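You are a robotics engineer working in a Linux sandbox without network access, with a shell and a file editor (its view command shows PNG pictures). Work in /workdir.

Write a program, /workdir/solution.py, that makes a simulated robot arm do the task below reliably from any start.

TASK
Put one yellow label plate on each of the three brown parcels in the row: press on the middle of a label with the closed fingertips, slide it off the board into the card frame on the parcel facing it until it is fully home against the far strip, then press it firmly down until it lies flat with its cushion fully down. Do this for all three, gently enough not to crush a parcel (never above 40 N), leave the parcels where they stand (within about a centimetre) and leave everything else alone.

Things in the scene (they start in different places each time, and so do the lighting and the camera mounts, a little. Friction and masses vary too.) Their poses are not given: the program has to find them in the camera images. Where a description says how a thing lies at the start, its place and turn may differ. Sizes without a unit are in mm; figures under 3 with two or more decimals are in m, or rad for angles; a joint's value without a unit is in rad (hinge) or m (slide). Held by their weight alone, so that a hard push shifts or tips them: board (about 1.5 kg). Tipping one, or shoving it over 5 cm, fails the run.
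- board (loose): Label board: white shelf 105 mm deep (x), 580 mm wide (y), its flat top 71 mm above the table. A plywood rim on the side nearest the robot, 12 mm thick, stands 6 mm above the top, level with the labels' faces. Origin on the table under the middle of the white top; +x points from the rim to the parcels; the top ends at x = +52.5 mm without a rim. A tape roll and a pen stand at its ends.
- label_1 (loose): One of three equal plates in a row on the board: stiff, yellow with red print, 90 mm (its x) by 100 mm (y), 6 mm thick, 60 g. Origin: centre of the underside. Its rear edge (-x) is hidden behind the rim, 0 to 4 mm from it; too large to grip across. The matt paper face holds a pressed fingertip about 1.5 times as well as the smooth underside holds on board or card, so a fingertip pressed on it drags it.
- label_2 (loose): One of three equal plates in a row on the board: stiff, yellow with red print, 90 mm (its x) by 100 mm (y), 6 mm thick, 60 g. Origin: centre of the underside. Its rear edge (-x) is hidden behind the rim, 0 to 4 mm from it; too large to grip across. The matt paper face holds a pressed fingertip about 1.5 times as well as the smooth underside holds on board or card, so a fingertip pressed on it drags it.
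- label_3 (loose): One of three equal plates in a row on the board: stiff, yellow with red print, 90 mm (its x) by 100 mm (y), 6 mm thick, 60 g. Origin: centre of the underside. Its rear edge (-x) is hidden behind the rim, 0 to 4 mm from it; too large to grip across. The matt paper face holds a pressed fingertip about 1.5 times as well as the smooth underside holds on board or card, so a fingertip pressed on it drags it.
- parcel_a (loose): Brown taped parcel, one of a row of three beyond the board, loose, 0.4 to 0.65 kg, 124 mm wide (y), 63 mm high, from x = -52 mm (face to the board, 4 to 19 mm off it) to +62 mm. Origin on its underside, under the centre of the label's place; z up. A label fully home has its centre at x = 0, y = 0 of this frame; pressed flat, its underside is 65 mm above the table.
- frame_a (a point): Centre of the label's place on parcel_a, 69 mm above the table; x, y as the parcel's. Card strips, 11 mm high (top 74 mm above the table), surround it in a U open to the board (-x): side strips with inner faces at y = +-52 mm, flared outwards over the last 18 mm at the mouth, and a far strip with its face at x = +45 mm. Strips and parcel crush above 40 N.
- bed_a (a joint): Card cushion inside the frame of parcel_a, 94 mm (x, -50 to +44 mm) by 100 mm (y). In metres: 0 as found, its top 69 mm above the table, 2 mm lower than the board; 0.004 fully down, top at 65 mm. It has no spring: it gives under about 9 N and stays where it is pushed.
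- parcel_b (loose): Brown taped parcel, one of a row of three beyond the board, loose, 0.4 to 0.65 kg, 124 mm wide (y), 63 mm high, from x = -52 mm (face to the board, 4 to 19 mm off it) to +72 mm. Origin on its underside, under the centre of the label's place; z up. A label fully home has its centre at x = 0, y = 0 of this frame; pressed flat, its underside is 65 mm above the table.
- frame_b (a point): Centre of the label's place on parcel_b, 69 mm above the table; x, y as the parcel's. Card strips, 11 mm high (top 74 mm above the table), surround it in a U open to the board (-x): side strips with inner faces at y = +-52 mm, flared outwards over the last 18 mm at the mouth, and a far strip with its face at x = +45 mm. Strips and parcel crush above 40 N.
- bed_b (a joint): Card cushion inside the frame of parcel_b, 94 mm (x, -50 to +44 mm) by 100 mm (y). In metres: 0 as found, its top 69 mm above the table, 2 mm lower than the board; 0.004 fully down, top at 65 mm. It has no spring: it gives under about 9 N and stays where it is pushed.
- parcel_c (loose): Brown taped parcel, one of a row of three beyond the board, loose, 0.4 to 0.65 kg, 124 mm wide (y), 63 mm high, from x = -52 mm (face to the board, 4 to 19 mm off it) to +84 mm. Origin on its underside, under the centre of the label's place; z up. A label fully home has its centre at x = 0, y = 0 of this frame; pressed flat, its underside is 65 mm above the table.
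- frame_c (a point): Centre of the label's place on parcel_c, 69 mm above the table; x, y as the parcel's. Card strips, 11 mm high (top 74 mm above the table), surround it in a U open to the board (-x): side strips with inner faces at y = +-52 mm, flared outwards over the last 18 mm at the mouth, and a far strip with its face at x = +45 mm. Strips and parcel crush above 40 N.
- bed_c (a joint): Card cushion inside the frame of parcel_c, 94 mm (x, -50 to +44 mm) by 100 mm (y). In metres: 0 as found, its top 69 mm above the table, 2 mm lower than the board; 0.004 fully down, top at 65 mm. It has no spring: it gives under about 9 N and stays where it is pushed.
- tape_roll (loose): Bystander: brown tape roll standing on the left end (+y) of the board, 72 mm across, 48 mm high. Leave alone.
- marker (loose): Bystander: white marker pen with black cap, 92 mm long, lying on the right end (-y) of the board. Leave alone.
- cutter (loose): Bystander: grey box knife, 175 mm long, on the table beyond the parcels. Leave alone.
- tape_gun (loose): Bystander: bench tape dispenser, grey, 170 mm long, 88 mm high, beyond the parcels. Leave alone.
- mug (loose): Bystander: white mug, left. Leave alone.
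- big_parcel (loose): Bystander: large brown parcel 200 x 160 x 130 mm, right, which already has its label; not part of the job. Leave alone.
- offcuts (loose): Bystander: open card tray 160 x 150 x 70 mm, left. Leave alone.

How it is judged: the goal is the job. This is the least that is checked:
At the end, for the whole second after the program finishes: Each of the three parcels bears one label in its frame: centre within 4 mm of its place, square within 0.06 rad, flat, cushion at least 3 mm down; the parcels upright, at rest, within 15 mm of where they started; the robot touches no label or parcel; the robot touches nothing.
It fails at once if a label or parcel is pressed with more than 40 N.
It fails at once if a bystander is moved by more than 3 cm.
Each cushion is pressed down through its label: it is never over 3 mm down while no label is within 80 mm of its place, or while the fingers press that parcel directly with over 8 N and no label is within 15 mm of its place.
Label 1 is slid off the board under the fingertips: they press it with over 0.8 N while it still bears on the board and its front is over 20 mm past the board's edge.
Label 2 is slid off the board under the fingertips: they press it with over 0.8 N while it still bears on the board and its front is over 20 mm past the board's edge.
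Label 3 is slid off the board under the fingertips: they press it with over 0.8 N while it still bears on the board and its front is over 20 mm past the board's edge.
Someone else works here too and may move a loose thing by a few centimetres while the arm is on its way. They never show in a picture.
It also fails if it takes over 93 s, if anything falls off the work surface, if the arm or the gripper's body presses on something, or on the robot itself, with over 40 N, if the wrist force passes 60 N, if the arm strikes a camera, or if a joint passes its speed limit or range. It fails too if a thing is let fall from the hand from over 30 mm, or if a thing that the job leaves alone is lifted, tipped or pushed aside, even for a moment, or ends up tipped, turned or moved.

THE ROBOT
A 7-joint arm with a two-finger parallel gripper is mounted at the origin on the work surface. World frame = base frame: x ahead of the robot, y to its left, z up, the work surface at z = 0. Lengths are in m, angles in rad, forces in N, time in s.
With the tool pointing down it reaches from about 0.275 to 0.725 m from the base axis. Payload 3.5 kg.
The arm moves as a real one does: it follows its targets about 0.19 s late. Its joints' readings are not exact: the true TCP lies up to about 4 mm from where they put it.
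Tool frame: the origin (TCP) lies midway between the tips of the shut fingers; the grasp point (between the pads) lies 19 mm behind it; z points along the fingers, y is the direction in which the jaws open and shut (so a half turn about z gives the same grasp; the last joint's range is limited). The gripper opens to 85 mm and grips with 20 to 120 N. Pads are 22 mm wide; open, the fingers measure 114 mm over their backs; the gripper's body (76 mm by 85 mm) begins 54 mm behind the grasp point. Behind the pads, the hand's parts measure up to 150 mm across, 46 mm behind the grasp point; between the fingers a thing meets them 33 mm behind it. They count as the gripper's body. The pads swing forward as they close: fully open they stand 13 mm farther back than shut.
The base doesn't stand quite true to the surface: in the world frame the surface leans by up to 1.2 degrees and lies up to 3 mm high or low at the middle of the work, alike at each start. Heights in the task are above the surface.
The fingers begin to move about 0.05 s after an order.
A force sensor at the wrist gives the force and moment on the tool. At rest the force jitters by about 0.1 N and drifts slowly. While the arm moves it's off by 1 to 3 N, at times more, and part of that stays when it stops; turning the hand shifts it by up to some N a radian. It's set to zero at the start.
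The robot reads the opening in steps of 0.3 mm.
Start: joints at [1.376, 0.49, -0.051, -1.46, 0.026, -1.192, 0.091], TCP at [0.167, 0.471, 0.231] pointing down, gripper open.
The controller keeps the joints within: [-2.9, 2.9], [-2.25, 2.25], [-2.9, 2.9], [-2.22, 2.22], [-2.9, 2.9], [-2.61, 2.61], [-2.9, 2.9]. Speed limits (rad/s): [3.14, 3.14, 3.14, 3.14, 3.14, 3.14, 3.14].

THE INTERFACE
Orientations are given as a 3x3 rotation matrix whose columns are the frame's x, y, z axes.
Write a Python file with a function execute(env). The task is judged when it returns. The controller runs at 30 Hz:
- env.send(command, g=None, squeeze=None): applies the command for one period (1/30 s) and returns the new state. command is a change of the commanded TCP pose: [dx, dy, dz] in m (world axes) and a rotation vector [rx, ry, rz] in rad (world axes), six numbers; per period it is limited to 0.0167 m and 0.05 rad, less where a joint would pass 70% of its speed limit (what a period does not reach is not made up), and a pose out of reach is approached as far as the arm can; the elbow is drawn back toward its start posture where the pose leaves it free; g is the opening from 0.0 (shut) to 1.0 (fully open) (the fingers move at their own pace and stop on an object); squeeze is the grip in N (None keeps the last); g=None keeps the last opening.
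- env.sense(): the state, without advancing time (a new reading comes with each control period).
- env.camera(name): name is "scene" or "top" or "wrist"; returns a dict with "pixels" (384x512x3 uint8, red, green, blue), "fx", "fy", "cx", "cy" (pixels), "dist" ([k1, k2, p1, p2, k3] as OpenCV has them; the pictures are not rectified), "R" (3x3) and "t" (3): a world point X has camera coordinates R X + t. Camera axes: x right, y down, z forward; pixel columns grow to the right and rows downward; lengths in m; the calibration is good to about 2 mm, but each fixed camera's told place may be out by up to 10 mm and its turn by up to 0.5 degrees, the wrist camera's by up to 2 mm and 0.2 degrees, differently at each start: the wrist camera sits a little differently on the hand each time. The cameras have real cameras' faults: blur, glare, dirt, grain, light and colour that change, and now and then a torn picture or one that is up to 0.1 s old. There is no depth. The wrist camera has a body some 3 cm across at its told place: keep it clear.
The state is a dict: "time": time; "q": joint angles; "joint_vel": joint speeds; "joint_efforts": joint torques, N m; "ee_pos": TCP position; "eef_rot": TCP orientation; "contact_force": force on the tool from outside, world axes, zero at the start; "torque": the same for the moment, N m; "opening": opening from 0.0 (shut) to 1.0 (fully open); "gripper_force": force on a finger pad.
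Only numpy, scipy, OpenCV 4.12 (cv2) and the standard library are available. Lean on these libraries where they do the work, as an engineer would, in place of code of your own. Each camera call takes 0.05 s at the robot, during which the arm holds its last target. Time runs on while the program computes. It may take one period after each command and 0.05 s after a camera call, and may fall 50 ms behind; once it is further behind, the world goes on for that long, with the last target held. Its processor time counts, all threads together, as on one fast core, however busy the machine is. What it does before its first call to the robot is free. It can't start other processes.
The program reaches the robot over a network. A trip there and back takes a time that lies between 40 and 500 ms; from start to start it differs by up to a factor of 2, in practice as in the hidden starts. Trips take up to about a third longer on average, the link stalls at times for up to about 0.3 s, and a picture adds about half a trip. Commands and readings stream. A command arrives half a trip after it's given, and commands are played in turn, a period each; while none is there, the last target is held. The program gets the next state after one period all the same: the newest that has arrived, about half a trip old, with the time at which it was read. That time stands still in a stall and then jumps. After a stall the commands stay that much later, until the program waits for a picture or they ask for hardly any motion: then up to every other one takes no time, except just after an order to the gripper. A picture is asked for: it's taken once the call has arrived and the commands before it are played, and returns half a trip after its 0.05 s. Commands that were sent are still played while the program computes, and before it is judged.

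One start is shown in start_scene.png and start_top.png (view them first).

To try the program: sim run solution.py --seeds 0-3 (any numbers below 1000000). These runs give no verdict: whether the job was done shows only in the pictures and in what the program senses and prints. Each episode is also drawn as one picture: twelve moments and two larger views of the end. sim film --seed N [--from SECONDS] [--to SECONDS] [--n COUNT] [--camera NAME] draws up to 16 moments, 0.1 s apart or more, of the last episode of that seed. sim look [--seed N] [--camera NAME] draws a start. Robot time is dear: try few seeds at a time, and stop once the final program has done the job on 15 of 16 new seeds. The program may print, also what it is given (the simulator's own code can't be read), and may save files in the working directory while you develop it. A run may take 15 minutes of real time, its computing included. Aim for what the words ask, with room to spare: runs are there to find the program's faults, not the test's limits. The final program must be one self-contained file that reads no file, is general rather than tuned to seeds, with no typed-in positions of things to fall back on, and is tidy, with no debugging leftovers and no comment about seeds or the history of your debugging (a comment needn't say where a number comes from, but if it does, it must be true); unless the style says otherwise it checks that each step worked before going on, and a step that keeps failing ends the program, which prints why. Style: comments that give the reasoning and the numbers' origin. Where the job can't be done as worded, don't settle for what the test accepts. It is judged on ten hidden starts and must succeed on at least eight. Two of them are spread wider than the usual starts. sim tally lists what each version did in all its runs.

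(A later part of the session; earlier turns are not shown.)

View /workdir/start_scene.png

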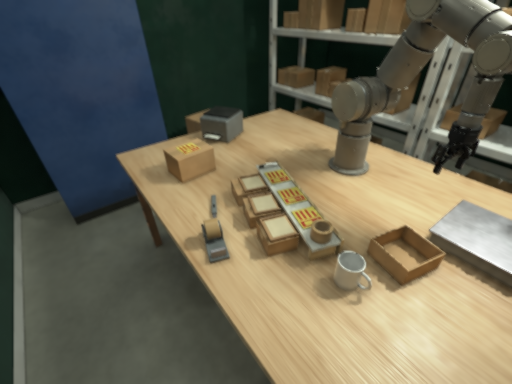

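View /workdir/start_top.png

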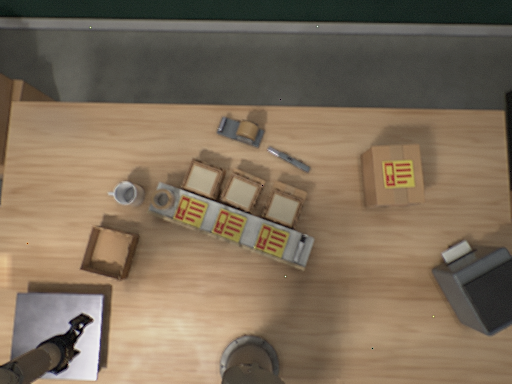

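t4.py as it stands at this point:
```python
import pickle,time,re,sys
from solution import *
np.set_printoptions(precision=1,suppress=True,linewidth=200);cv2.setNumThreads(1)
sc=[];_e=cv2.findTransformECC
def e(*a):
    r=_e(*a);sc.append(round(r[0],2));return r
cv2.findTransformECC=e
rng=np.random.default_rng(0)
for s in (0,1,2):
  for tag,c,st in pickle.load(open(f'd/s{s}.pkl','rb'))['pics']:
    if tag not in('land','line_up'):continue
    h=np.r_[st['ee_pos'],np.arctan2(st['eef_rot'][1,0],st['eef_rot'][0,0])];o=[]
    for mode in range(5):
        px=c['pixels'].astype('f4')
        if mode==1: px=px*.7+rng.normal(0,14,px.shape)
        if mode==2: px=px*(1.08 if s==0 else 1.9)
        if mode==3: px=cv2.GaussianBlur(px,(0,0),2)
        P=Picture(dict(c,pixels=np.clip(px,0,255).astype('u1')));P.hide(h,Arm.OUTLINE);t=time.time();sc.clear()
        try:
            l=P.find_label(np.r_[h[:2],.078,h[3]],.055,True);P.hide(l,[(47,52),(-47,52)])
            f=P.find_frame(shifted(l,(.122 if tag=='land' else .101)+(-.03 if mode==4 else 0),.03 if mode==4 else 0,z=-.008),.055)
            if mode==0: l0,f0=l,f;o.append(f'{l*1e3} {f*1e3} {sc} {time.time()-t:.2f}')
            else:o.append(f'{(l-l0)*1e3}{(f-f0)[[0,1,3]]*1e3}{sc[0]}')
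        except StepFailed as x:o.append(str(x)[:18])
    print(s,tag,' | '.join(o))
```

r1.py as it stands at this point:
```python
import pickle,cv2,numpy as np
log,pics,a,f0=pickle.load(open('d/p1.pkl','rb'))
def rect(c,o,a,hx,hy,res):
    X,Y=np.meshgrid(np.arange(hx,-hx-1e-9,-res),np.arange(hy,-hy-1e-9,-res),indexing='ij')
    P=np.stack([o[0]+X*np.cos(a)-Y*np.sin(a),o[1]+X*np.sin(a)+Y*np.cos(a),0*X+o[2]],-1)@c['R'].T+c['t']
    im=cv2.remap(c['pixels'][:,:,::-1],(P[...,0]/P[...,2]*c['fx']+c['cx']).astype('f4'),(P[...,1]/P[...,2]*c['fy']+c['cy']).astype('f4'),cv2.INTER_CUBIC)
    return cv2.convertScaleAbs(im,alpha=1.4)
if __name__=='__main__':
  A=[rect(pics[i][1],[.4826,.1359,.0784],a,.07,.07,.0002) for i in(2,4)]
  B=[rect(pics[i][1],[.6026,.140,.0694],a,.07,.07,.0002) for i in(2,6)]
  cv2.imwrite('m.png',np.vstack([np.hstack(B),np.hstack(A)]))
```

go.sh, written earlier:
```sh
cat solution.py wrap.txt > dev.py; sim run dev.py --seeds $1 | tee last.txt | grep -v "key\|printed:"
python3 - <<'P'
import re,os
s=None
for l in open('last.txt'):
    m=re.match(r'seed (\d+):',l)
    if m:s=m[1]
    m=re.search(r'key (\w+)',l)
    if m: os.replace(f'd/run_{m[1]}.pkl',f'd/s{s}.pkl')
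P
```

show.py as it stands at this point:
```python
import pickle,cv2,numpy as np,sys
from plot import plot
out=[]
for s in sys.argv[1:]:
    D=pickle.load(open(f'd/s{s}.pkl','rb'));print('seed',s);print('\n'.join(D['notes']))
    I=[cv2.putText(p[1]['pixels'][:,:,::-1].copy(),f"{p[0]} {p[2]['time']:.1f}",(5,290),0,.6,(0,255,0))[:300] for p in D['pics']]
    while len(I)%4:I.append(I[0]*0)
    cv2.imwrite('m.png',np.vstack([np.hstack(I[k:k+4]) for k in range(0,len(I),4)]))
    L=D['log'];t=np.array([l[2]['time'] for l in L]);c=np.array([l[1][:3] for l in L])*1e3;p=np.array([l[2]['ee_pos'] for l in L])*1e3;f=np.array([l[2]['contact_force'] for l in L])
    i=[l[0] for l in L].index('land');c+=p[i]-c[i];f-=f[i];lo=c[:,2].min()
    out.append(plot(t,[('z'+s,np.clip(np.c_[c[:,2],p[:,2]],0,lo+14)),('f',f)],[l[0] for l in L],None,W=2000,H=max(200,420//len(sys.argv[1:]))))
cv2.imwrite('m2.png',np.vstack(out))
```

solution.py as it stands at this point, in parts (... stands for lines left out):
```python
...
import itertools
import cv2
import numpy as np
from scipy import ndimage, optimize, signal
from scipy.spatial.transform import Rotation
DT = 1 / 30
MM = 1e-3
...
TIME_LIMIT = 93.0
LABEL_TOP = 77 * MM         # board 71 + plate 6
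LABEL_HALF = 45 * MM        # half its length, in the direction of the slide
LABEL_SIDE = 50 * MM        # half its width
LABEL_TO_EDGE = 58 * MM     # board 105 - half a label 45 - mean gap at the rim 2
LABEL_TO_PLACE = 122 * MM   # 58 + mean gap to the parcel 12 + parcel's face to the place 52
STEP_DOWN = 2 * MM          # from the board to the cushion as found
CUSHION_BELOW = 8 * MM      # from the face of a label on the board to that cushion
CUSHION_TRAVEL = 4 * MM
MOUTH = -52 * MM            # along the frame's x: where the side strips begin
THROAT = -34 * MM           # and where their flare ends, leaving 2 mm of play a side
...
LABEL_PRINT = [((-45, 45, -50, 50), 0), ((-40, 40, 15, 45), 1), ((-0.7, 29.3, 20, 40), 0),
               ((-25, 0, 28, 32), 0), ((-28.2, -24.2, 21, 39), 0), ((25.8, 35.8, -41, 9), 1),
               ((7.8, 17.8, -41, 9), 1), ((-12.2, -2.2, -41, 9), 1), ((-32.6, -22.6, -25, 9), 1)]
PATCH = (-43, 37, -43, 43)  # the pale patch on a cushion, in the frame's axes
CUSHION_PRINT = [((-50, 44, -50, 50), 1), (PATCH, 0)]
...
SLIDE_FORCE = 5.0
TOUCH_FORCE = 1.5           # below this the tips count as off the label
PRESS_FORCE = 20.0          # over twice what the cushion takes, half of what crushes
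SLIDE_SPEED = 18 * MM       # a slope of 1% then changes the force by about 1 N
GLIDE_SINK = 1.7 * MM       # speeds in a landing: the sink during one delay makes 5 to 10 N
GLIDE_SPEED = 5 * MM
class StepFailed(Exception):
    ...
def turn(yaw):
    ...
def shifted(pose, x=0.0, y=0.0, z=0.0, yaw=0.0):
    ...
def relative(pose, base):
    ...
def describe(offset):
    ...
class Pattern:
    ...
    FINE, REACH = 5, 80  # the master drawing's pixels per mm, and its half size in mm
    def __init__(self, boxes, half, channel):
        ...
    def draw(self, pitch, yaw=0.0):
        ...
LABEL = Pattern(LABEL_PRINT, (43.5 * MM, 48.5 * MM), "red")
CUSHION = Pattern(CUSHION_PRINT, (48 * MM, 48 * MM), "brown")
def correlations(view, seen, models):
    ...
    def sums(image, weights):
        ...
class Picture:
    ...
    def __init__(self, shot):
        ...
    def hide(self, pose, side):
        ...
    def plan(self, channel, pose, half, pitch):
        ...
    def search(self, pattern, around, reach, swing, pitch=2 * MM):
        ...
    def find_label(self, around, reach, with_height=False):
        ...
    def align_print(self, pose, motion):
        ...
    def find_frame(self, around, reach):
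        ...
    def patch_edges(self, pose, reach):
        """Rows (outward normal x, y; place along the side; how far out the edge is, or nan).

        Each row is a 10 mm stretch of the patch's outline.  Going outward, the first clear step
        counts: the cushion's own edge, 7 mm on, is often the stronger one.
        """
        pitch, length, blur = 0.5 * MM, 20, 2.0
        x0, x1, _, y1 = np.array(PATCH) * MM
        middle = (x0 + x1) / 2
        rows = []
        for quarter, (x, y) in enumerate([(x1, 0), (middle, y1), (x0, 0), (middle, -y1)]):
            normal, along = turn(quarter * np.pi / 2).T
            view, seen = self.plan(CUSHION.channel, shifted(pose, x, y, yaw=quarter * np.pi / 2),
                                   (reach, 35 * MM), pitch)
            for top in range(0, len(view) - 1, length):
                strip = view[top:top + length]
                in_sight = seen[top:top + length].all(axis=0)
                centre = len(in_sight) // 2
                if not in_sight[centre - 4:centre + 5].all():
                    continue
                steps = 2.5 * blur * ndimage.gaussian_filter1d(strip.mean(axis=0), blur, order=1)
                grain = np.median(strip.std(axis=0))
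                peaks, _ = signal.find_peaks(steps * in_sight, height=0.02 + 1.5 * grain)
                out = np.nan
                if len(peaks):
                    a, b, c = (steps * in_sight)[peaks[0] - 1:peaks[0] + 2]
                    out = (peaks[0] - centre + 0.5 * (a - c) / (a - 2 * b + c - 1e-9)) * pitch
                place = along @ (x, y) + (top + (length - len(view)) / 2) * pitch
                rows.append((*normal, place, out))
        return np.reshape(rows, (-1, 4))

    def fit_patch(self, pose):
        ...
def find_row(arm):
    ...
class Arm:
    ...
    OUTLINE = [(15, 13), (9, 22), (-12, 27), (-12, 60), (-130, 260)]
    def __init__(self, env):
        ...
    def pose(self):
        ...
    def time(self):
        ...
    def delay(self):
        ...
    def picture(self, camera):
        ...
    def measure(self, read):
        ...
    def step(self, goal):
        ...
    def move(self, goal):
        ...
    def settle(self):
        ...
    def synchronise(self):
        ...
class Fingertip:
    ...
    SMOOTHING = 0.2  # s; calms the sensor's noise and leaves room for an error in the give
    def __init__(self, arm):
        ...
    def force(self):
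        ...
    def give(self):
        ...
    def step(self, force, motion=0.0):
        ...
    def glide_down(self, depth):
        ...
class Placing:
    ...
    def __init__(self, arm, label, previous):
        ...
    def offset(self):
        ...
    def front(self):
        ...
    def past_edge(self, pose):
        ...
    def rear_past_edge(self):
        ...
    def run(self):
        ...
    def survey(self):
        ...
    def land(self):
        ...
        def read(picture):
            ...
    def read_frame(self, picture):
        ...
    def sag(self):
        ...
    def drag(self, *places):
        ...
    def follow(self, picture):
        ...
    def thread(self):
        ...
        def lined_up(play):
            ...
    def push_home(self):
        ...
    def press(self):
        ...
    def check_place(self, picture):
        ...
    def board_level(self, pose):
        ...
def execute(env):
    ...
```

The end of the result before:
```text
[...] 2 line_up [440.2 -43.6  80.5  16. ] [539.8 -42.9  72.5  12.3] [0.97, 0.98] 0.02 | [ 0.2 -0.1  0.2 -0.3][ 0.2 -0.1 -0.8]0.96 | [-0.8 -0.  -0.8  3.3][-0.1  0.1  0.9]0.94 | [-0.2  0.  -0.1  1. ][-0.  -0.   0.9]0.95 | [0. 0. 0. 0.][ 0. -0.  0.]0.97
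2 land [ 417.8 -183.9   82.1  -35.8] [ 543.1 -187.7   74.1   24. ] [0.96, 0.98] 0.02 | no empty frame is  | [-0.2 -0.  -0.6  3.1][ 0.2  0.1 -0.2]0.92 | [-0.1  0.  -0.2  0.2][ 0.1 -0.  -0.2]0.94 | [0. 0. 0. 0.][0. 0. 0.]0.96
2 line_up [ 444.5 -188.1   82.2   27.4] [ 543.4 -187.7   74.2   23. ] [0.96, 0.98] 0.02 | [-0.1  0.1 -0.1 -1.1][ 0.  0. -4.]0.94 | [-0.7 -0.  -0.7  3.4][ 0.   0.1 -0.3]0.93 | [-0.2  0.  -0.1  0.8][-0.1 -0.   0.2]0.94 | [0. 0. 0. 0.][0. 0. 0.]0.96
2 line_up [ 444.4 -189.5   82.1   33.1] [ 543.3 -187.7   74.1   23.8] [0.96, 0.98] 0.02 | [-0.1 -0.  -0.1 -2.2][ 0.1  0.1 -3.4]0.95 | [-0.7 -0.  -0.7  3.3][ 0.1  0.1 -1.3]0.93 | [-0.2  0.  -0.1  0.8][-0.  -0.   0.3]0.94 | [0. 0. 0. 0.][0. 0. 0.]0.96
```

```bash
cd /workdir; sed -i 's/height=0.02 + 1.5 \* grain/height=max(0.02, 1.2 * grain)/' solution.py; python3 t4.py | cut -c1-165
cat > ends.py <<'E'
import pickle,cv2,numpy as np,sys
from r1 import rect
R=[]
for s in sys.argv[1:]:
    D=pickle.load(open(f'd/s{s}.pkl','rb'));I=[]
    for tag,c,st in D['pics']:
        if tag=='press':I.append(cv2.resize(c['pixels'][70:250,165:365,::-1],None,fx=2,fy=2,interpolation=cv2.INTER_CUBIC))
    I=I[-3:]
    while len(I)<3:I.append(np.zeros((360,400,3),'u1'))
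    a,b=(D['pics'][k][1]['pixels'][:,:,::-1].astype(int) for k in(0,-1))
    I.append(np.vstack([a[110:290,60:460],b[110:290,60:460]]).astype('u1'))
    I.append(np.clip(128+(b*a.mean()/b.mean()-a)*1.5,0,255)[:360,60:460].astype('u1'))
    R.append(cv2.putText(np.hstack(I),s,(5,25),0,.9,(0,255,0),2))
cv2.imwrite('m.png',np.vstack(R))
E
bash go.sh 0,3; python3 show.py 0 3; python3 ends.py 0 3
```

View /workdir/m.png

View /workdir/m2.png

```text
0 land [472.1  51.7  79.7 -77.5] [594.1  53.   71.7 -33.9] [0.96, 0.97] 0.03 | [ 0.1  0.   0.1 -0.3][-0.   0.1  4.1]0.96 | [ 0.  -0.1  0.1 -0.5][-0.1  0.   0.6]0.94 
0 line_up [490.1  56.8  79.8 -40.2] [594.3  53.   71.8 -35.7] [0.94, 0.95] 0.02 | [-0.   0.1 -0.1  0. ][-0.1  0.1 -1.4]0.94 | [0.  0.  0.1 1.3][-0.4  0.1  0.6]0.91 |
0 land [463.9 -77.   81.  -82.4] [580.9 -96.6  73.    3.8] [0.97, 0.98] 0.02 | [ 0.   0.  -0.  -0.6][ 0.  -0.  -0.4]0.96 | [ 0.  -0.   0.1  0.1][-0.1  0.1  0.7]0.96 
0 line_up [479.8 -96.1  80.9  35.5] [581.  -96.6  72.9   2. ] [0.97, 0.98] 0.02 | [-0.1  0.  -0.1 -0.2][-0.   0.  -1.3]0.97 | [ 0.  -0.  -0.   0.4][-0.1  0.  -0.1]0.
0 line_up [479.2 -97.5  80.9  38.9] [581.  -96.6  72.9   2.1] [0.97, 0.98] 0.02 | [ 0.1 -0.   0.2 -0.7][-0.   0.  -0.7]0.96 | [ 0.  -0.   0.   0.4][-0.1  0.   0.4]0.
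1 land [487.5 294.8  76.2  34.9] [612.7 297.9  68.2 110.1] [0.98, 0.98] 0.02 | [0.  0.  0.1 0.7][-0.1 -0.   1. ]0.96 | [-0.5 -1.1 -1.9 -3.7][ 0.7 -0.1 -0.6]0.75 | [ 
2 land [421.  108.5  78.2 -19.6] [541.4 108.9  70.2 -44.8] [0.96, 0.96] 0.02 | [ 0.2 -0.   0.3 -0.6][-0.3  0.2  1.4]0.93 | [-0.4  0.4 -1.7  3.9][0.6 0.1 0.4]0.89 | [
2 line_up [442.8 112.9  78.2 -49.8] [541.5 108.9  70.2 -47.3] [0.98, 0.98] 0.02 | [ 0.   0.   0.1 -0.8][0.  0.1 2.6]0.97 | [-2.   0.9 -3.6 -0.1][ 0.5 -0.  -1.4]0.87 
2 land no empty frame is  | no empty frame is  | no empty frame is  | no empty frame is  | no empty frame is 
2 land [418.8 -38.5  80.4 -32.7] [539.6 -42.9  72.4  14.8] [0.97, 0.98] 0.02 | [-0.1  0.1 -0.2 -0.6][0.  0.1 2.5]0.95 | [-0.2 -0.1 -0.5  3.7][0.1 0.2 1.6]0.92 | [-0.
2 line_up [440.2 -43.6  80.5  16. ] [539.8 -42.9  72.5  12.3] [0.97, 0.98] 0.02 | [ 0.2 -0.1  0.2 -0.3][ 0.2 -0.1 -0.8]0.96 | [-0.8 -0.  -0.8  3.3][-0.1  0.1  0.9]0.
2 land [ 417.8 -183.9   82.1  -35.8] [ 543.1 -187.7   74.1   24. ] [0.96, 0.98] 0.02 | no empty frame is  | [-0.2 -0.  -0.6  3.1][ 0.2  0.1 -0.2]0.92 | [-0.1  0.  -0
2 line_up [ 444.5 -188.1   82.2   27.4] [ 543.4 -187.7   74.2   23. ] [0.96, 0.98] 0.02 | [-0.1  0.1 -0.1 -1.1][ 0.  0. -4.]0.94 | [-0.7 -0.  -0.7  3.4][ 0.   0.1 -0
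2 line_up [ 444.4 -189.5   82.1   33.1] [ 543.3 -187.7   74.1   23.8] [0.96, 0.98] 0.02 | [-0.1 -0.  -0.1 -2.2][ 0.1  0.1 -3.6]0.95 | [-0.7 -0.  -0.7  3.3][ 0.1  0.1
seed 0: ran (89.43 s, 0.12 s of it while the program computed)
  peaks (forces smoothed over 0.04 s; joint_speed as a share of its limit): {'wrist_N': 23.27, 'joint_speed': 0.27}
    Label 1 is home (x -2.1 mm, y -0.1 mm, turn +0.022 rad), pressed down 4.1 mm
    Label 2 is home (x -1.5 mm, y -0.2 mm, turn +0.009 rad), pressed down 4.3 mm
    Stopped: the pressed label is off its place (x -2.5 mm, y -0.7 mm, turn +0.031 rad)
seed 3: ran (76.15 s, 0.13 s of it while the program computed)
  peaks (forces smoothed over 0.04 s; joint_speed as a share of its limit): {'wrist_N': 22.77, 'joint_speed': 0.25}
    Label 1 is home (x -2.0 mm, y -0.0 mm, turn +0.015 rad), pressed down 4.2 mm
    Label 2 is home (x -1.4 mm, y -0.2 mm, turn +0.011 rad), pressed down 4.1 mm
    Label 3 is home (x -0.9 mm, y +0.2 mm, turn -0.001 rad), pressed down 4.2 mm
seed 0 drawn, picture: /workdir/pics/film_11_0.png
seed 3 drawn, picture: /workdir/pics/film_11_3.png
2 run
seed 0
  3.9 survey     x -131.9 mm, y -8.1 mm, turn -0.017 rad dz 9.3 L [472.1  52.1  78.3 -79. ] F [604.3  51.9  69.  -62.4] tip [ 11.2   8.8 142.9  15.2] rear -113.8 dly 0.36 sc [0.97, 0.98]
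  9.6 land       x -120.1 mm, y -5.6 mm, turn -0.041 rad dz 8.0 L [474.1  51.6  79.3 -76. ] F [594.3  53.   71.3 -35.2] tip [-7.2 -0.1  0.5 -0.2] rear -101.0 dly 0.41 sc [0.97, 0.97]
 11.4 drag       x -100.8 mm, y +0.1 mm, turn -0.003 rad dz 7.7 L [493.7  56.8  79.1 -40.7] F [594.4  52.9  71.3 -37.4] tip [-5.6 -0.2  0.5  5. ] rear -83.6 dly 0.39 sc [0.94]
 13.2 drag       x -89.0 mm, y +0.1 mm, turn +0.004 rad dz 7.6 L [505.7  56.2  78.9 -31.3] F [594.7  52.9  71.3 -35.4] tip [-3.9 -0.2  0.5 -1. ] rear -72.0 dly 0.38 sc [0.93]
 14.8 drag       x -73.5 mm, y -0.1 mm, turn +0.013 rad dz 7.4 L [521.6  55.4  78.8 -22.5] F [595.   52.9  71.3 -35.2] tip [-3.9 -0.1  0.5 -9.9] rear -56.6 dly 0.39 sc [0.94]
 21.4 drag       x -1.9 mm, y -0.1 mm, turn +0.022 rad dz 4.1 L [593.1  52.9  75.5 -12.8] F [595.   52.9  71.3 -35.2] tip [  5.   -0.4   0.5 -32.5] rear 14.5 dly 0.40 sc [0.93]
 22.4 drag       x -1.9 mm, y -0.0 mm, turn +0.023 rad dz 4.1 L [593.1  53.   75.4 -11.9] F [595.   52.9  71.3 -35.2] tip [  9.8  -0.5   0.5 -33.2] rear 14.5 dly 0.40 sc [0.93]
 27.6 press      x -2.1 mm, y -0.1 mm, turn +0.022 rad dz 0.4 L [592.9  52.9  71.7 -12.8] F [595.   52.9  71.3 -35.2] tip [-14.9   0.4  28.1 -32.3] rear 14.3 dly 0.40 sc [0.96]
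 32.6 land       x -115.2 mm, y +19.8 mm, turn -0.085 rad dz 8.0 L [465.8 -77.2  80.6 -81.6] F [581.1 -96.6  72.6   3.4] tip [-7.  -0.2  0.9 -0.4] rear -101.0 dly 0.40 sc [0.98, 0.98]
 34.8 drag       x -100.8 mm, y +1.2 mm, turn +0.029 rad dz 8.0 L [480.1 -95.7  80.7  30.8] F [580.9 -96.6  72.6   2.2] tip [ -5.   -0.7   0.9 -29.5] rear -90.5 dly 0.41 sc [0.98]
 36.3 drag       x -89.0 mm, y +0.6 mm, turn +0.056 rad dz 8.1 L [492.  -96.5  80.7  60. ] F [581.  -96.7  72.6   4.3] tip [ -3.8  -0.9   0.9 -85.5] rear -79.9 dly 0.40 sc [0.98]
 38.2 drag       x -98.2 mm, y -1.3 mm, turn +0.020 rad dz 8.0 L [482.7 -98.2  80.6  21.8] F [580.9 -96.7  72.6   2.2] tip [  -3.8   -1.1    0.9 -101.2] rear -87.4 dly 0.41 sc [0.98]
 39.5 drag       x -92.8 mm, y -0.2 mm, turn +0.014 rad dz 8.0 L [488.  -97.3  80.6  18.8] F [580.8 -96.7  72.6   4.4] tip [  -3.    -0.9    0.9 -121.7] rear -82.0 dly 0.40 sc [0.98]
 41.3 drag       x -78.1 mm, y +0.7 mm, turn +0.035 rad dz 7.8 L [503.1 -96.4  80.4  39.3] F [581.2 -96.7  72.6   4.1] tip [   2.8   -1.3    0.9 -139.3] rear -67.9 dly 0.41 sc [0.98]
 43.5 drag       x -98.1 mm, y -0.5 mm, turn -0.002 rad dz 8.0 L [482.8 -97.6  80.6   2. ] F [580.9 -96.7  72.6   3.7] tip [   2.6   -1.2    0.9 -134.9] rear -86.5 dly 0.40 sc [0.98]
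 45.5 drag       x -90.7 mm, y +0.0 mm, turn +0.006 rad dz 7.8 L [490.2 -96.9  80.4   8.2] F [581.  -96.7  72.6   2.1] tip [   8.1    0.2    0.9 -141.4] rear -79.4 dly 0.40 sc [0.98]
 47.2 drag       x -73.5 mm, y +0.2 mm, turn +0.003 rad dz 7.6 L [507.7 -96.9  80.2   7.3] F [581.3 -96.8  72.6   4.1] tip [   8.1    0.1    0.9 -140.5] rear -61.9 dly 0.40 sc [0.98]
 53.4 drag       x -1.6 mm, y -0.2 mm, turn +0.015 rad dz 4.3 L [579.6 -97.   76.9  19.2] F [581.3 -96.8  72.6   4.1] tip [  13.3   -0.2    0.9 -156. ] rear 9.3 dly 0.41 sc [0.95]
 54.4 drag       x -1.5 mm, y -0.1 mm, turn +0.013 rad dz 4.3 L [579.7 -96.9  76.9  17.2] F [581.3 -96.8  72.6   4.1] tip [  17.9   -0.1    0.9 -153.8] rear 9.4 dly 0.41 sc [0.97]
 59.3 press      x -1.5 mm, y -0.2 mm, turn +0.009 rad dz 0.6 L [579.7 -97.   73.2  13.6] F [581.3 -96.8  72.6   4.1] tip [  -6.7    3.9   28.5 -150. ] rear 9.6 dly 0.41 sc [0.97]
 64.5 land       x -122.4 mm, y +6.7 mm, turn +0.003 rad dz 8.0 L [ 457.8 -224.4   82.5  -59.5] F [ 579.5 -238.7   74.5  -62.7] tip [-5.5 -0.2  0.8 -0.1] rear -101.0 dly 0.41 sc [0.98, 0.98]
 66.5 drag       x -101.6 mm, y +1.3 mm, turn +0.045 rad dz 7.8 L [ 478.3 -231.1   82.4  -19.2] F [ 579.6 -238.9   74.5  -64.3] tip [ -3.1  -0.6   0.8 -44. ] rear -82.1 dly 0.41 sc [0.98]
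 68.0 drag       x -89.0 mm, y -0.1 mm, turn +0.071 rad dz 7.8 L [ 490.8 -233.4   82.3    6.7] F [ 579.7 -239.    74.5  -64. ] tip [  -2.2   -0.8    0.8 -113.6] rear -70.7 dly 0.41 sc [0.98]
 69.6 drag       x -98.5 mm, y -0.4 mm, turn +0.024 rad dz 7.8 L [ 481.2 -233.1   82.4  -40.8] F [ 579.5 -239.    74.5  -64.4] tip [  -2.7   -1.     0.8 -134.5] rear -78.0 dly 0.41 sc [0.97]
 71.6 drag       x -89.8 mm, y +1.4 mm, turn +0.023 rad dz 7.7 L [ 490.1 -232.1   82.2  -38.8] F [ 579.6 -239.1   74.5  -62.3] tip [   3.8   -0.6    0.8 -160. ] rear -69.3 dly 0.41 sc [0.98]
 73.3 drag       x -73.8 mm, y -1.3 mm, turn +0.024 rad dz 7.5 L [ 506.2 -235.8   82.1  -39.8] F [ 579.9 -239.1   74.5  -63.6] tip [   3.8   -0.6    0.8 -160.2] rear -53.0 dly 0.41 sc [0.98]
 79.9 drag       x -2.6 mm, y -0.6 mm, turn +0.033 rad dz 4.5 L [ 577.3 -239.6   79.   -30.6] F [ 579.9 -239.1   74.5  -63.6] tip [  11.6   -0.8    0.8 -194.2] rear 17.8 dly 0.41 sc [0.96]
 81.0 drag       x -2.4 mm, y -0.6 mm, turn +0.034 rad dz 4.5 L [ 577.4 -239.5   79.   -30. ] F [ 579.9 -239.1   74.5  -63.6] tip [  17.1   -0.9    0.8 -194.7] rear 17.9 dly 0.41 sc [0.96]
 86.7 press      x -2.5 mm, y -0.7 mm, turn +0.031 rad dz 0.5 L [ 577.3 -239.6   75.1  -32.3] F [ 579.9 -239.1   74.5  -63.6] tip [  -7.3    4.1   28.1 -192.4] rear 17.9 dly 0.41 sc [0.97, 0.97, 0.97]
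seed 3
  3.7 survey     x -122.3 mm, y +2.6 mm, turn +0.001 rad dz 8.5 L [450.8 226.6  77.5 -45.7] F [572.9 218.3  69.  -47. ] tip [  1.7  -2.1 143.7  -2.7] rear -103.4 dly 0.37 sc [0.98, 0.98]
  9.6 land       x -122.8 mm, y -2.0 mm, turn +0.024 rad dz 8.0 L [452.8 226.2  77.7 -45.9] F [575.4 219.7  69.7 -69.7] tip [-6.  -0.   0.1 -0.1] rear -100.9 dly 0.42 sc [0.98, 0.98]
 11.6 drag       x -100.7 mm, y +0.1 mm, turn +0.019 rad dz 7.7 L [475.1 226.8  77.4 -50. ] F [575.6 219.7  69.7 -68.8] tip [ -4.5  -0.2   0.1 -19.6] rear -78.8 dly 0.43 sc [0.98]
 13.8 drag       x -84.1 mm, y +0.5 mm, turn +0.035 rad dz 7.5 L [491.8 225.8  77.2 -31.5] F [575.6 219.7  69.7 -66.8] tip [ -3.8  -0.4   0.1 -56.8] rear -62.7 dly 0.42 sc [0.99]
 15.4 drag       x -73.3 mm, y -1.6 mm, turn +0.039 rad dz 7.5 L [502.5 223.   77.2 -26.9] F [575.7 219.7  69.7 -66.2] tip [ -3.8  -0.4   0.1 -60.8] rear -52.0 dly 0.43 sc [0.99]
 21.5 drag       x -1.9 mm, y +0.2 mm, turn +0.020 rad dz 4.7 L [573.8 220.   74.4 -46.6] F [575.7 219.7  69.7 -66.2] tip [  2.6  -0.7   0.1 -81.8] rear 20.3 dly 0.43 sc [0.99]
 22.6 drag       x -1.9 mm, y +0.2 mm, turn +0.018 rad dz 4.6 L [573.9 220.1  74.3 -48.4] F [575.7 219.7  69.7 -66.2] tip [  7.4  -0.8   0.1 -79.5] rear 20.2 dly 0.43 sc [0.99]
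 27.7 press      x -2.0 mm, y -0.0 mm, turn +0.015 rad dz 0.5 L [573.7 219.8  70.2 -50.9] F [575.7 219.7  69.7 -66.2] tip [-17.3   1.4  27.5 -76.9] rear 20.0 dly 0.43 sc [0.99]
 32.5 land       x -114.7 mm, y -15.9 mm, turn +0.011 rad dz 8.0 L [444.9  69.8  79.7 -59. ] F [560.5  77.6  71.7 -70.4] tip [-6.1  0.1  0.2  0.4] rear -100.9 dly 0.43 sc [0.98, 0.98]
 34.9 drag       x -99.5 mm, y +1.1 mm, turn -0.010 rad dz 7.6 L [461.8  85.7  79.3 -81.7] F [561.   77.5  71.7 -71.6] tip [-4.3  0.5  0.2 10.8] rear -86.1 dly 0.42 sc [0.98]
 36.3 drag       x -88.5 mm, y +1.8 mm, turn +0.006 rad dz 7.5 L [472.6  85.5  79.2 -63.9] F [560.8  77.6  71.7 -69.6] tip [-4.3  0.3  0.2  4.4] rear -74.4 dly 0.42 sc [0.99]
 37.9 drag       x -73.4 mm, y -1.6 mm, turn +0.026 rad dz 7.5 L [487.8  81.2  79.2 -45.7] F [561.1  77.5  71.7 -72.1] tip [ -4.1   0.3   0.2 -14.4] rear -59.4 dly 0.42 sc [0.99]
 44.4 drag       x -1.3 mm, y -0.1 mm, turn +0.013 rad dz 4.3 L [559.7  77.6  76.  -59.3] F [561.1  77.5  71.7 -72.1] tip [  3.    0.1   0.2 -27.9] rear 13.3 dly 0.42 sc [0.99]
 45.4 drag       x -1.3 mm, y -0.0 mm, turn +0.012 rad dz 4.2 L [559.8  77.6  75.9 -60.4] F [561.1  77.5  71.7 -72.1] tip [  7.2   0.    0.2 -26.7] rear 13.2 dly 0.42 sc [0.99]
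 50.4 press      x -1.4 mm, y -0.2 mm, turn +0.011 rad dz 0.4 L [559.7  77.4  72.1 -61.5] F [561.1  77.5  71.7 -72.1] tip [-17.6   0.9  28.  -25.5] rear 13.1 dly 0.42 sc [0.99]
 55.4 land       x -118.3 mm, y +0.9 mm, turn -0.056 rad dz 8.0 L [436.9 -70.6  81.6 -69.7] F [555.2 -73.1  73.6 -13.9] tip [-5.7 -0.1  0.1 -0.2] rear -100.9 dly 0.42 sc [0.98, 0.98]
 57.2 drag       x -100.9 mm, y +0.2 mm, turn -0.003 rad dz 7.8 L [454.6 -71.6  81.4 -15.7] F [555.5 -73.2  73.6 -13.1] tip [-4.   0.   0.1  0.9] rear -85.8 dly 0.42 sc [0.98]
 58.8 drag       x -87.9 mm, y +0.4 mm, turn +0.010 rad dz 7.7 L [467.4 -71.8  81.3  -1.2] F [555.4 -73.2  73.6 -11.1] tip [ -3.9  -0.    0.1 -10.6] rear -73.7 dly 0.42 sc [0.98]
 60.5 drag       x -73.7 mm, y -0.5 mm, turn +0.013 rad dz 7.5 L [482.1 -73.   81.2   2.3] F [555.8 -73.2  73.6 -11. ] tip [ -3.9  -0.    0.1 -14.2] rear -59.2 dly 0.42 sc [0.99]
 67.3 drag       x -0.9 mm, y +0.2 mm, turn +0.001 rad dz 4.0 L [554.9 -73.1  77.6 -10.2] F [555.8 -73.2  73.6 -11. ] tip [  4.2  -0.6   0.1 -15.2] rear 14.1 dly 0.42 sc [0.99]
 68.3 drag       x -0.8 mm, y +0.2 mm, turn +0.000 rad dz 4.0 L [555.  -73.1  77.6 -10.7] F [555.8 -73.2  73.6 -11. ] tip [  8.3  -0.3   0.1 -14.4] rear 14.1 dly 0.42 sc [0.99]
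 73.3 press      x -0.9 mm, y +0.2 mm, turn -0.001 rad dz 0.5 L [554.8 -73.1  74.1 -12.2] F [555.8 -73.2  73.6 -11. ] tip [-16.4   0.1  27.9 -12.9] rear 14.1 dly 0.42 sc [0.99]
```

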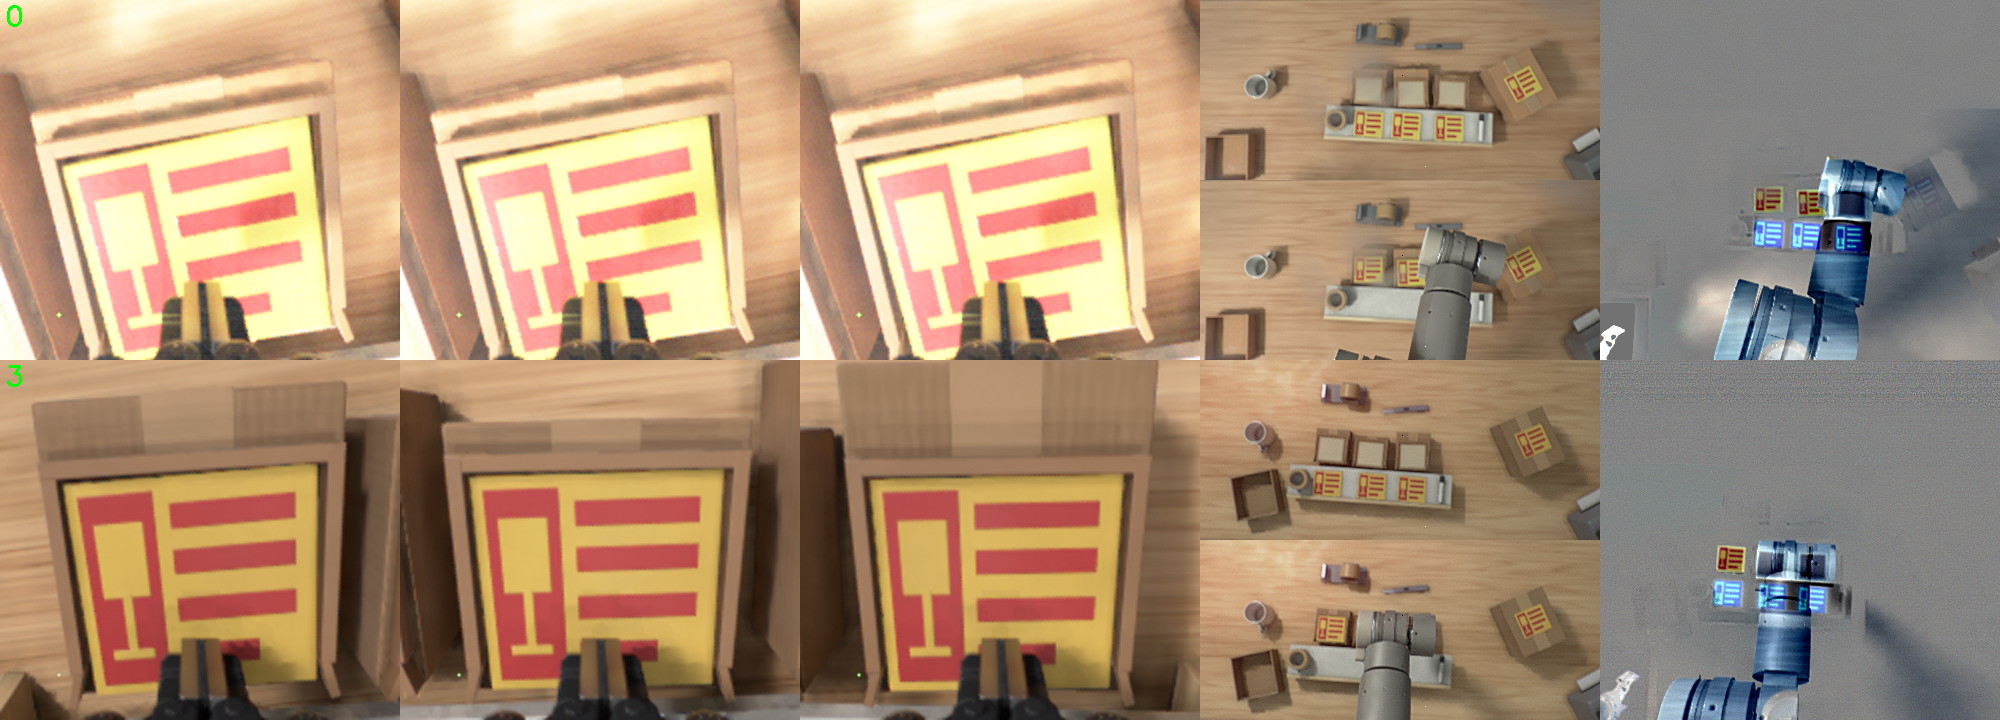

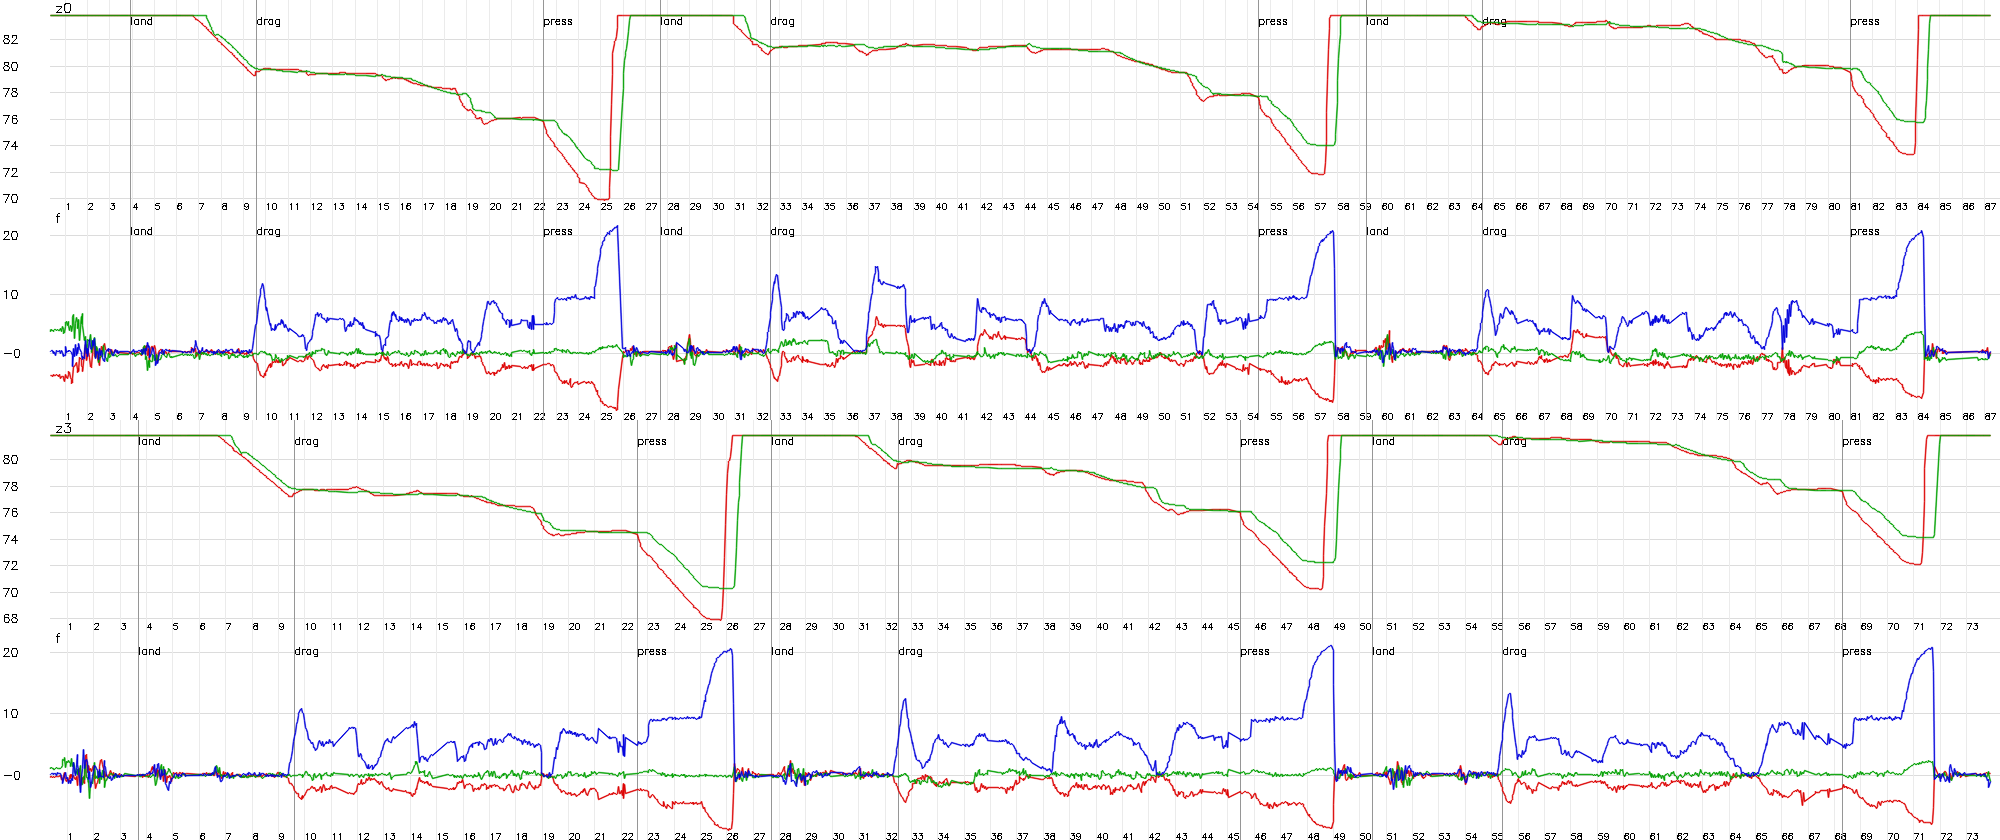

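```bash
cd /workdir; cat > t5.py <<'E'
import pickle
from solution import *
np.set_printoptions(precision=1,suppress=True,linewidth=200)
sets=[('p1',pickle.load(open('d/p1.pkl','rb'))[1])]+[(s,pickle.load(open(f'd/s{s}.pkl','rb'))['pics']) for s in(0,1,2,3)]
def tilt(P,pose):
    pitch=.8*MM;model=LABEL.draw(pitch);view,seen=P.plan('red',pose,LABEL.half+8*MM,pitch)
    window=(51,51);view=np.where(seen,view,np.median(view));low,high=(cv2.blur(x(cv2.blur(view,(5,5)),np.ones(window)),window) for x in(cv2.erode,cv2.dilate));view=(view-low)/np.maximum(high-low,.05)
    mm,vm=(np.array(a.shape[::-1])//2 for a in(model,view));W=np.eye(3,dtype='f4');W[:2,2]=vm-mm
    _,W=cv2.findTransformECC(model,view,W,cv2.MOTION_HOMOGRAPHY,(3,40,1e-6),seen,5)
    g=np.array([(x,y) for x in(-10,15,40) for y in(-40,0,40)])*MM
    q=(cv2.perspectiveTransform((g/pitch+mm)[None],W)[0]-vm)*pitch
    X=np.array([shifted(pose,*a)[:3] for a in q])@P.R.T+P.t
    _,r,t=cv2.solvePnP(np.c_[g,0*g[:,0]],X[:,:2]/X[:,2:],np.eye(3),None);n=(P.R.T@cv2.Rodrigues(r)[0])[:,2];return -n[:2]*1e3
for s,pics in sets:
  for tag,c,st in pics:
    if tag not in('look','survey','land'):continue
    h=np.r_[st['ee_pos'],np.arctan2(st['eef_rot'][1,0],st['eef_rot'][0,0])];P=Picture(c);P.hide(h,Arm.OUTLINE)
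    L=[]
    for sc,p in P.search(LABEL,np.r_[h[:2],.078,h[3]],(.05,.33),.1):
        if sc>.7:
            try:L.append(P.find_label(p,.01,True))
            except StepFailed:pass
    L=np.array(sorted(L,key=lambda p:-p[1]));own=L[np.argmin(abs(L[:,1]-h[1]))]
    print(s,tag,st['eef_rot'].T@(P.eye-h[:3])*1e3,'hand',st['eef_rot'][:2,2]*1e3,'z',L[:,2]*1e3,'dz/dy',np.diff(L[:,2])/np.diff(L[:,1])*1e3,'own',tilt(P,own))
E
python3 t5.py
```

```text
p1 look [  83.4   -4.8 -142. ] hand [ 8.  -0.4] z [75.8 79.5 82.9] dz/dy [-22.9 -24.4] own [ -0.7 -19.7]
p1 look [  83.4   -4.8 -142. ] hand [ 8.1 -0.3] z [73.9 77.5 80.2] dz/dy [-21.6 -19.3] own [  2.8 -19.7]
p1 look [  83.4   -4.8 -142. ] hand [ 8.1 -0.3] z [72.1 76.4 78.7] dz/dy [-25.9 -16.3] own [ -3.6 -22.5]
0 survey [  83.4   -4.8 -142. ] hand [-0.1  0.1] z [78.3 80.7 83.2] dz/dy [-18.4 -16.9] own [  0.8 -14.7]
0 land [  83.4   -4.8 -141.9] hand [-0.  -0.1] z [79.4 81.9] dz/dy [-19.6] own [ -2.2 -12.5]
0 land [  83.    -4.8 -141.9] hand [ 0.6 -0.2] z [80.6 83.8] dz/dy [-22.2] own [ -6.7 -16.4]
0 land [  83.4   -4.8 -142. ] hand [ 0.1 -0.1] z [82.5] dz/dy [] own [ -5.6 -14.8]
1 survey [  83.4   -4.8 -142. ] hand [-0.2 -0. ] z [75.6 79.5 82.8] dz/dy [-24.3 -23.5] own [ -4.1 -20.2]
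1 land [  83.4   -4.8 -141.7] hand [ 0. -0.] z [76.2 80.2] dz/dy [-24.9] own [ -3.1 -17.9]
2 survey [  83.4   -4.8 -142. ] hand [-0.2  0.1] z [78.7 82.6 86.2] dz/dy [-26.7 -25.2] own [ -9.3 -17.1]
2 land [  83.3   -4.8 -141.6] hand [-0.1 -0.1] z [78.2 83.4] dz/dy [-35.2] own [ -5.  -15.7]
2 survey [  83.4   -4.8 -141.9] hand [ 0.1 -0.1] z [72.1] dz/dy [] own [-14.7 -35.6]
2 land [  83.5   -4.8 -142.1] hand [-0.3 -0.1] z [72.7] dz/dy [] own [-12.5 -27.1]
2 survey [  83.4   -5.  -141.9] hand [0.2 0. ] z [80.9 84.7] dz/dy [-26.4] own [ -7.6 -25.8]
2 land [  83.3   -4.8 -141.9] hand [ 0.4 -0.1] z [80.4 84.7] dz/dy [-29.6] own [ -7.3 -15.3]
2 survey [  83.4   -4.8 -141.9] hand [-0.1  0. ] z [81.7] dz/dy [] own [ -8.1 -10.7]
2 land [  83.5   -4.7 -142. ] hand [-0.8  0.1] z [82.1] dz/dy [] own [ -6.4 -12.9]
3 survey [  83.4   -4.8 -142. ] hand [-0.1  0.1] z [77.5 81.3 84. ] dz/dy [-24.6 -18.9] own [  8.  -20.7]
3 land [  83.4   -4.8 -141.9] hand [-0.  -0.1] z [77.7 82. ] dz/dy [-27.5] own [ -3.8 -16.9]
3 land [  83.4   -4.8 -142. ] hand [ 0.2 -0.1] z [79.7 83.1] dz/dy [-24.3] own [ -5.9 -16.1]
3 land [  83.4   -4.8 -142. ] hand [ 0.2 -0.1] z [81.6] dz/dy [] own [ -4.4 -14.1]
```

```bash
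cd /workdir; cat solution.py > p2.py; cat >> p2.py <<'E'

def execute(env):
    import pickle
    arm=Arm(env);row=find_row(arm);j=Placing(arm,row[1],None);j.survey()
    shot=env.camera('wrist');st=env.sense()
    j.land();send=env.send;rot=np.zeros(3);cur=np.zeros(2);log=[]
    class E:
        sense=env.sense;camera=env.camera
        def send(c,**k):
            s=send(np.array(c)+np.r_[0,0,0,rot],**k);log.append((cur.copy(),s));return s
    arm.env=E
    def stroke(dx,dyaw,tilt):
        n=30;rot[:2]=turn(arm.goal[3])@(np.array(tilt)-cur)/n;cur[:]=tilt
        a,h=j.label.copy(),arm.goal.copy()
        for i in range(n): j.tip.step(7.,np.r_[turn(j.origin[3])@(dx/n,0),0,dyaw/n])
        rot[:]=0;f=np.mean([s['contact_force'][2] for _,s in log[-20:]])-j.tip.zero
        for i in range(9):arm.step(arm.goal)
        j.label=arm.measure(lambda p:p.find_label(shifted(j.label,dx),.025))
        print(np.round(cur*1e3),'dx',dx,'hand',dyaw,'label',np.round(relative(j.label,a)*1e3,1),'F',round(f,1))
    stroke(.015,0,(0,0))
    for t in [(0,0),(-.007,.008),(-.013,.008),(-.02,.008),(-.027,.008),(-.035,.008)]:
        stroke(.012,0,t);stroke(.012,-.03,t);stroke(-.012,.03,t);stroke(-.012,-.03,t);stroke(.012,.03,t);stroke(-.012,0,t)
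    pickle.dump((log,shot,st),open('d/p2.pkl','wb'))
    arm.move(shifted(arm.goal,z=.04))
E
sim run p2.py --seeds 0
```

```text
seed 0: ran (74.85 s, 0.1 s of it while the program computed)
  peaks (forces smoothed over 0.04 s; joint_speed as a share of its limit): {'wrist_N': 14.5, 'joint_speed': 0.31}
  printed:
    [0. 0.] dx 0.015 hand 0 label [15.5 -0.2  0.   7.8] F 6.9
    [0. 0.] dx 0.012 hand 0 label [ 4.1 -0.2  0.  39.6] F 6.3
    [0. 0.] dx 0.012 hand -0.03 label [ 2.3 -0.5  0.  29.9] F 5.3
    [0. 0.] dx -0.012 hand 0.03 label [-8.7  0.2  0.  -0.4] F 7.5
    [0. 0.] dx -0.012 hand -0.03 label [-11.3   1.2   0.  -17. ] F 7.4
    [0. 0.] dx 0.012 hand 0.03 label [ 8.5 -0.7  0.  22. ] F 4.1
    [0. 0.] dx -0.012 hand 0 label [-8.4  0.4  0.  -0.2] F 9.7
    [-7.  8.] dx 0.012 hand 0 label [ 8.2 -0.2  0.   6.8] F 6.1
    [-7.  8.] dx 0.012 hand -0.03 label [ 11.4  -0.7   0.  -18. ] F 6.2
    [-7.  8.] dx -0.012 hand 0.03 label [-7.9  0.2  0.  11.9] F 9.6
    [-7.  8.] dx -0.012 hand -0.03 label [-12.    1.3   0.  -20.4] F 7.3
    [-7.  8.] dx 0.012 hand 0.03 label [ 8.5 -1.2  0.  21. ] F 3.4
    [-7.  8.] dx -0.012 hand 0 label [-8.4  0.4  0.   2.5] F 10.0
    [-13.   8.] dx 0.012 hand 0 label [ 8.4 -0.7  0.   1.8] F 6.2
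    [-13.   8.] dx 0.012 hand -0.03 label [ 11.4   0.7   0.  -19.3] F 6.7
    [-13.   8.] dx -0.012 hand 0.03 label [-7.9  0.2  0.  21.4] F 8.7
    [-13.   8.] dx -0.012 hand -0.03 label [-11.8   1.3   0.  -12.7] F 7.5
    [-13.   8.] dx 0.012 hand 0.03 label [ 7.7 -2.   0.  10. ] F 3.3
    [-13.   8.] dx -0.012 hand 0 label [-8.4  0.5  0.   2.9] F 10.1
    [-20.   8.] dx 0.012 hand 0 label [ 8.6 -0.7  0.  -2.6] F 6.9
    [-20.   8.] dx 0.012 hand -0.03 label [ 11.6   0.5   0.  -21.5] F 6.9
    [-20.   8.] dx -0.012 hand 0.03 label [-8.1  0.3  0.  21.3] F 8.4
    [-20.   8.] dx -0.012 hand -0.03 label [-11.8   0.9   0.   -5.9] F 7.2
    [-20.   8.] dx 0.012 hand 0.03 label [ 7.9 -1.7  0.  -4. ] F 4.2
    [-20.   8.] dx -0.012 hand 0 label [-8.3  0.3  0.   8.1] F 9.7
    [-27.   8.] dx 0.012 hand 0 label [ 8.4 -0.8  0.  -9.1] F 6.8
    [-27.   8.] dx 0.012 hand -0.03 label [ 11.7   1.    0.  -20.2] F 6.8
    [-27.   8.] dx -0.012 hand 0.03 label [-8.2  0.4  0.  22.3] F 8.7
    [-27.   8.] dx -0.012 hand -0.03 label [-11.7   0.6   0.    1.3] F 7.4
    [-27.   8.] dx 0.012 hand 0.03 label [  7.9  -1.8   0.  -11.7] F 3.0
    [-27.   8.] dx -0.012 hand 0 label [-8.4  0.3  0.  12.3] F 10.1
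    [-35.   8.] dx 0.012 hand 0 label [  8.3  -0.8   0.  -12.9] F 6.6
    [-35.   8.] dx 0.012 hand -0.03 label [ 11.8   1.2   0.  -19.5] F 6.9
    [-35.   8.] dx -0.012 hand 0.03 label [-8.1  0.3  0.  24.8] F 8.8
    [-35.   8.] dx -0.012 hand -0.03 label [-11.6   0.4   0.    4.9] F 7.3
    [-35.   8.] dx 0.012 hand 0.03 label [  7.9  -1.7   0.  -13.4] F 3.7
    [-35.   8.] dx -0.012 hand 0 label [-8.4  0.2  0.  13.8] F 9.5
seed 0 drawn, picture: /workdir/pics/film_12_0.png
1 run
```

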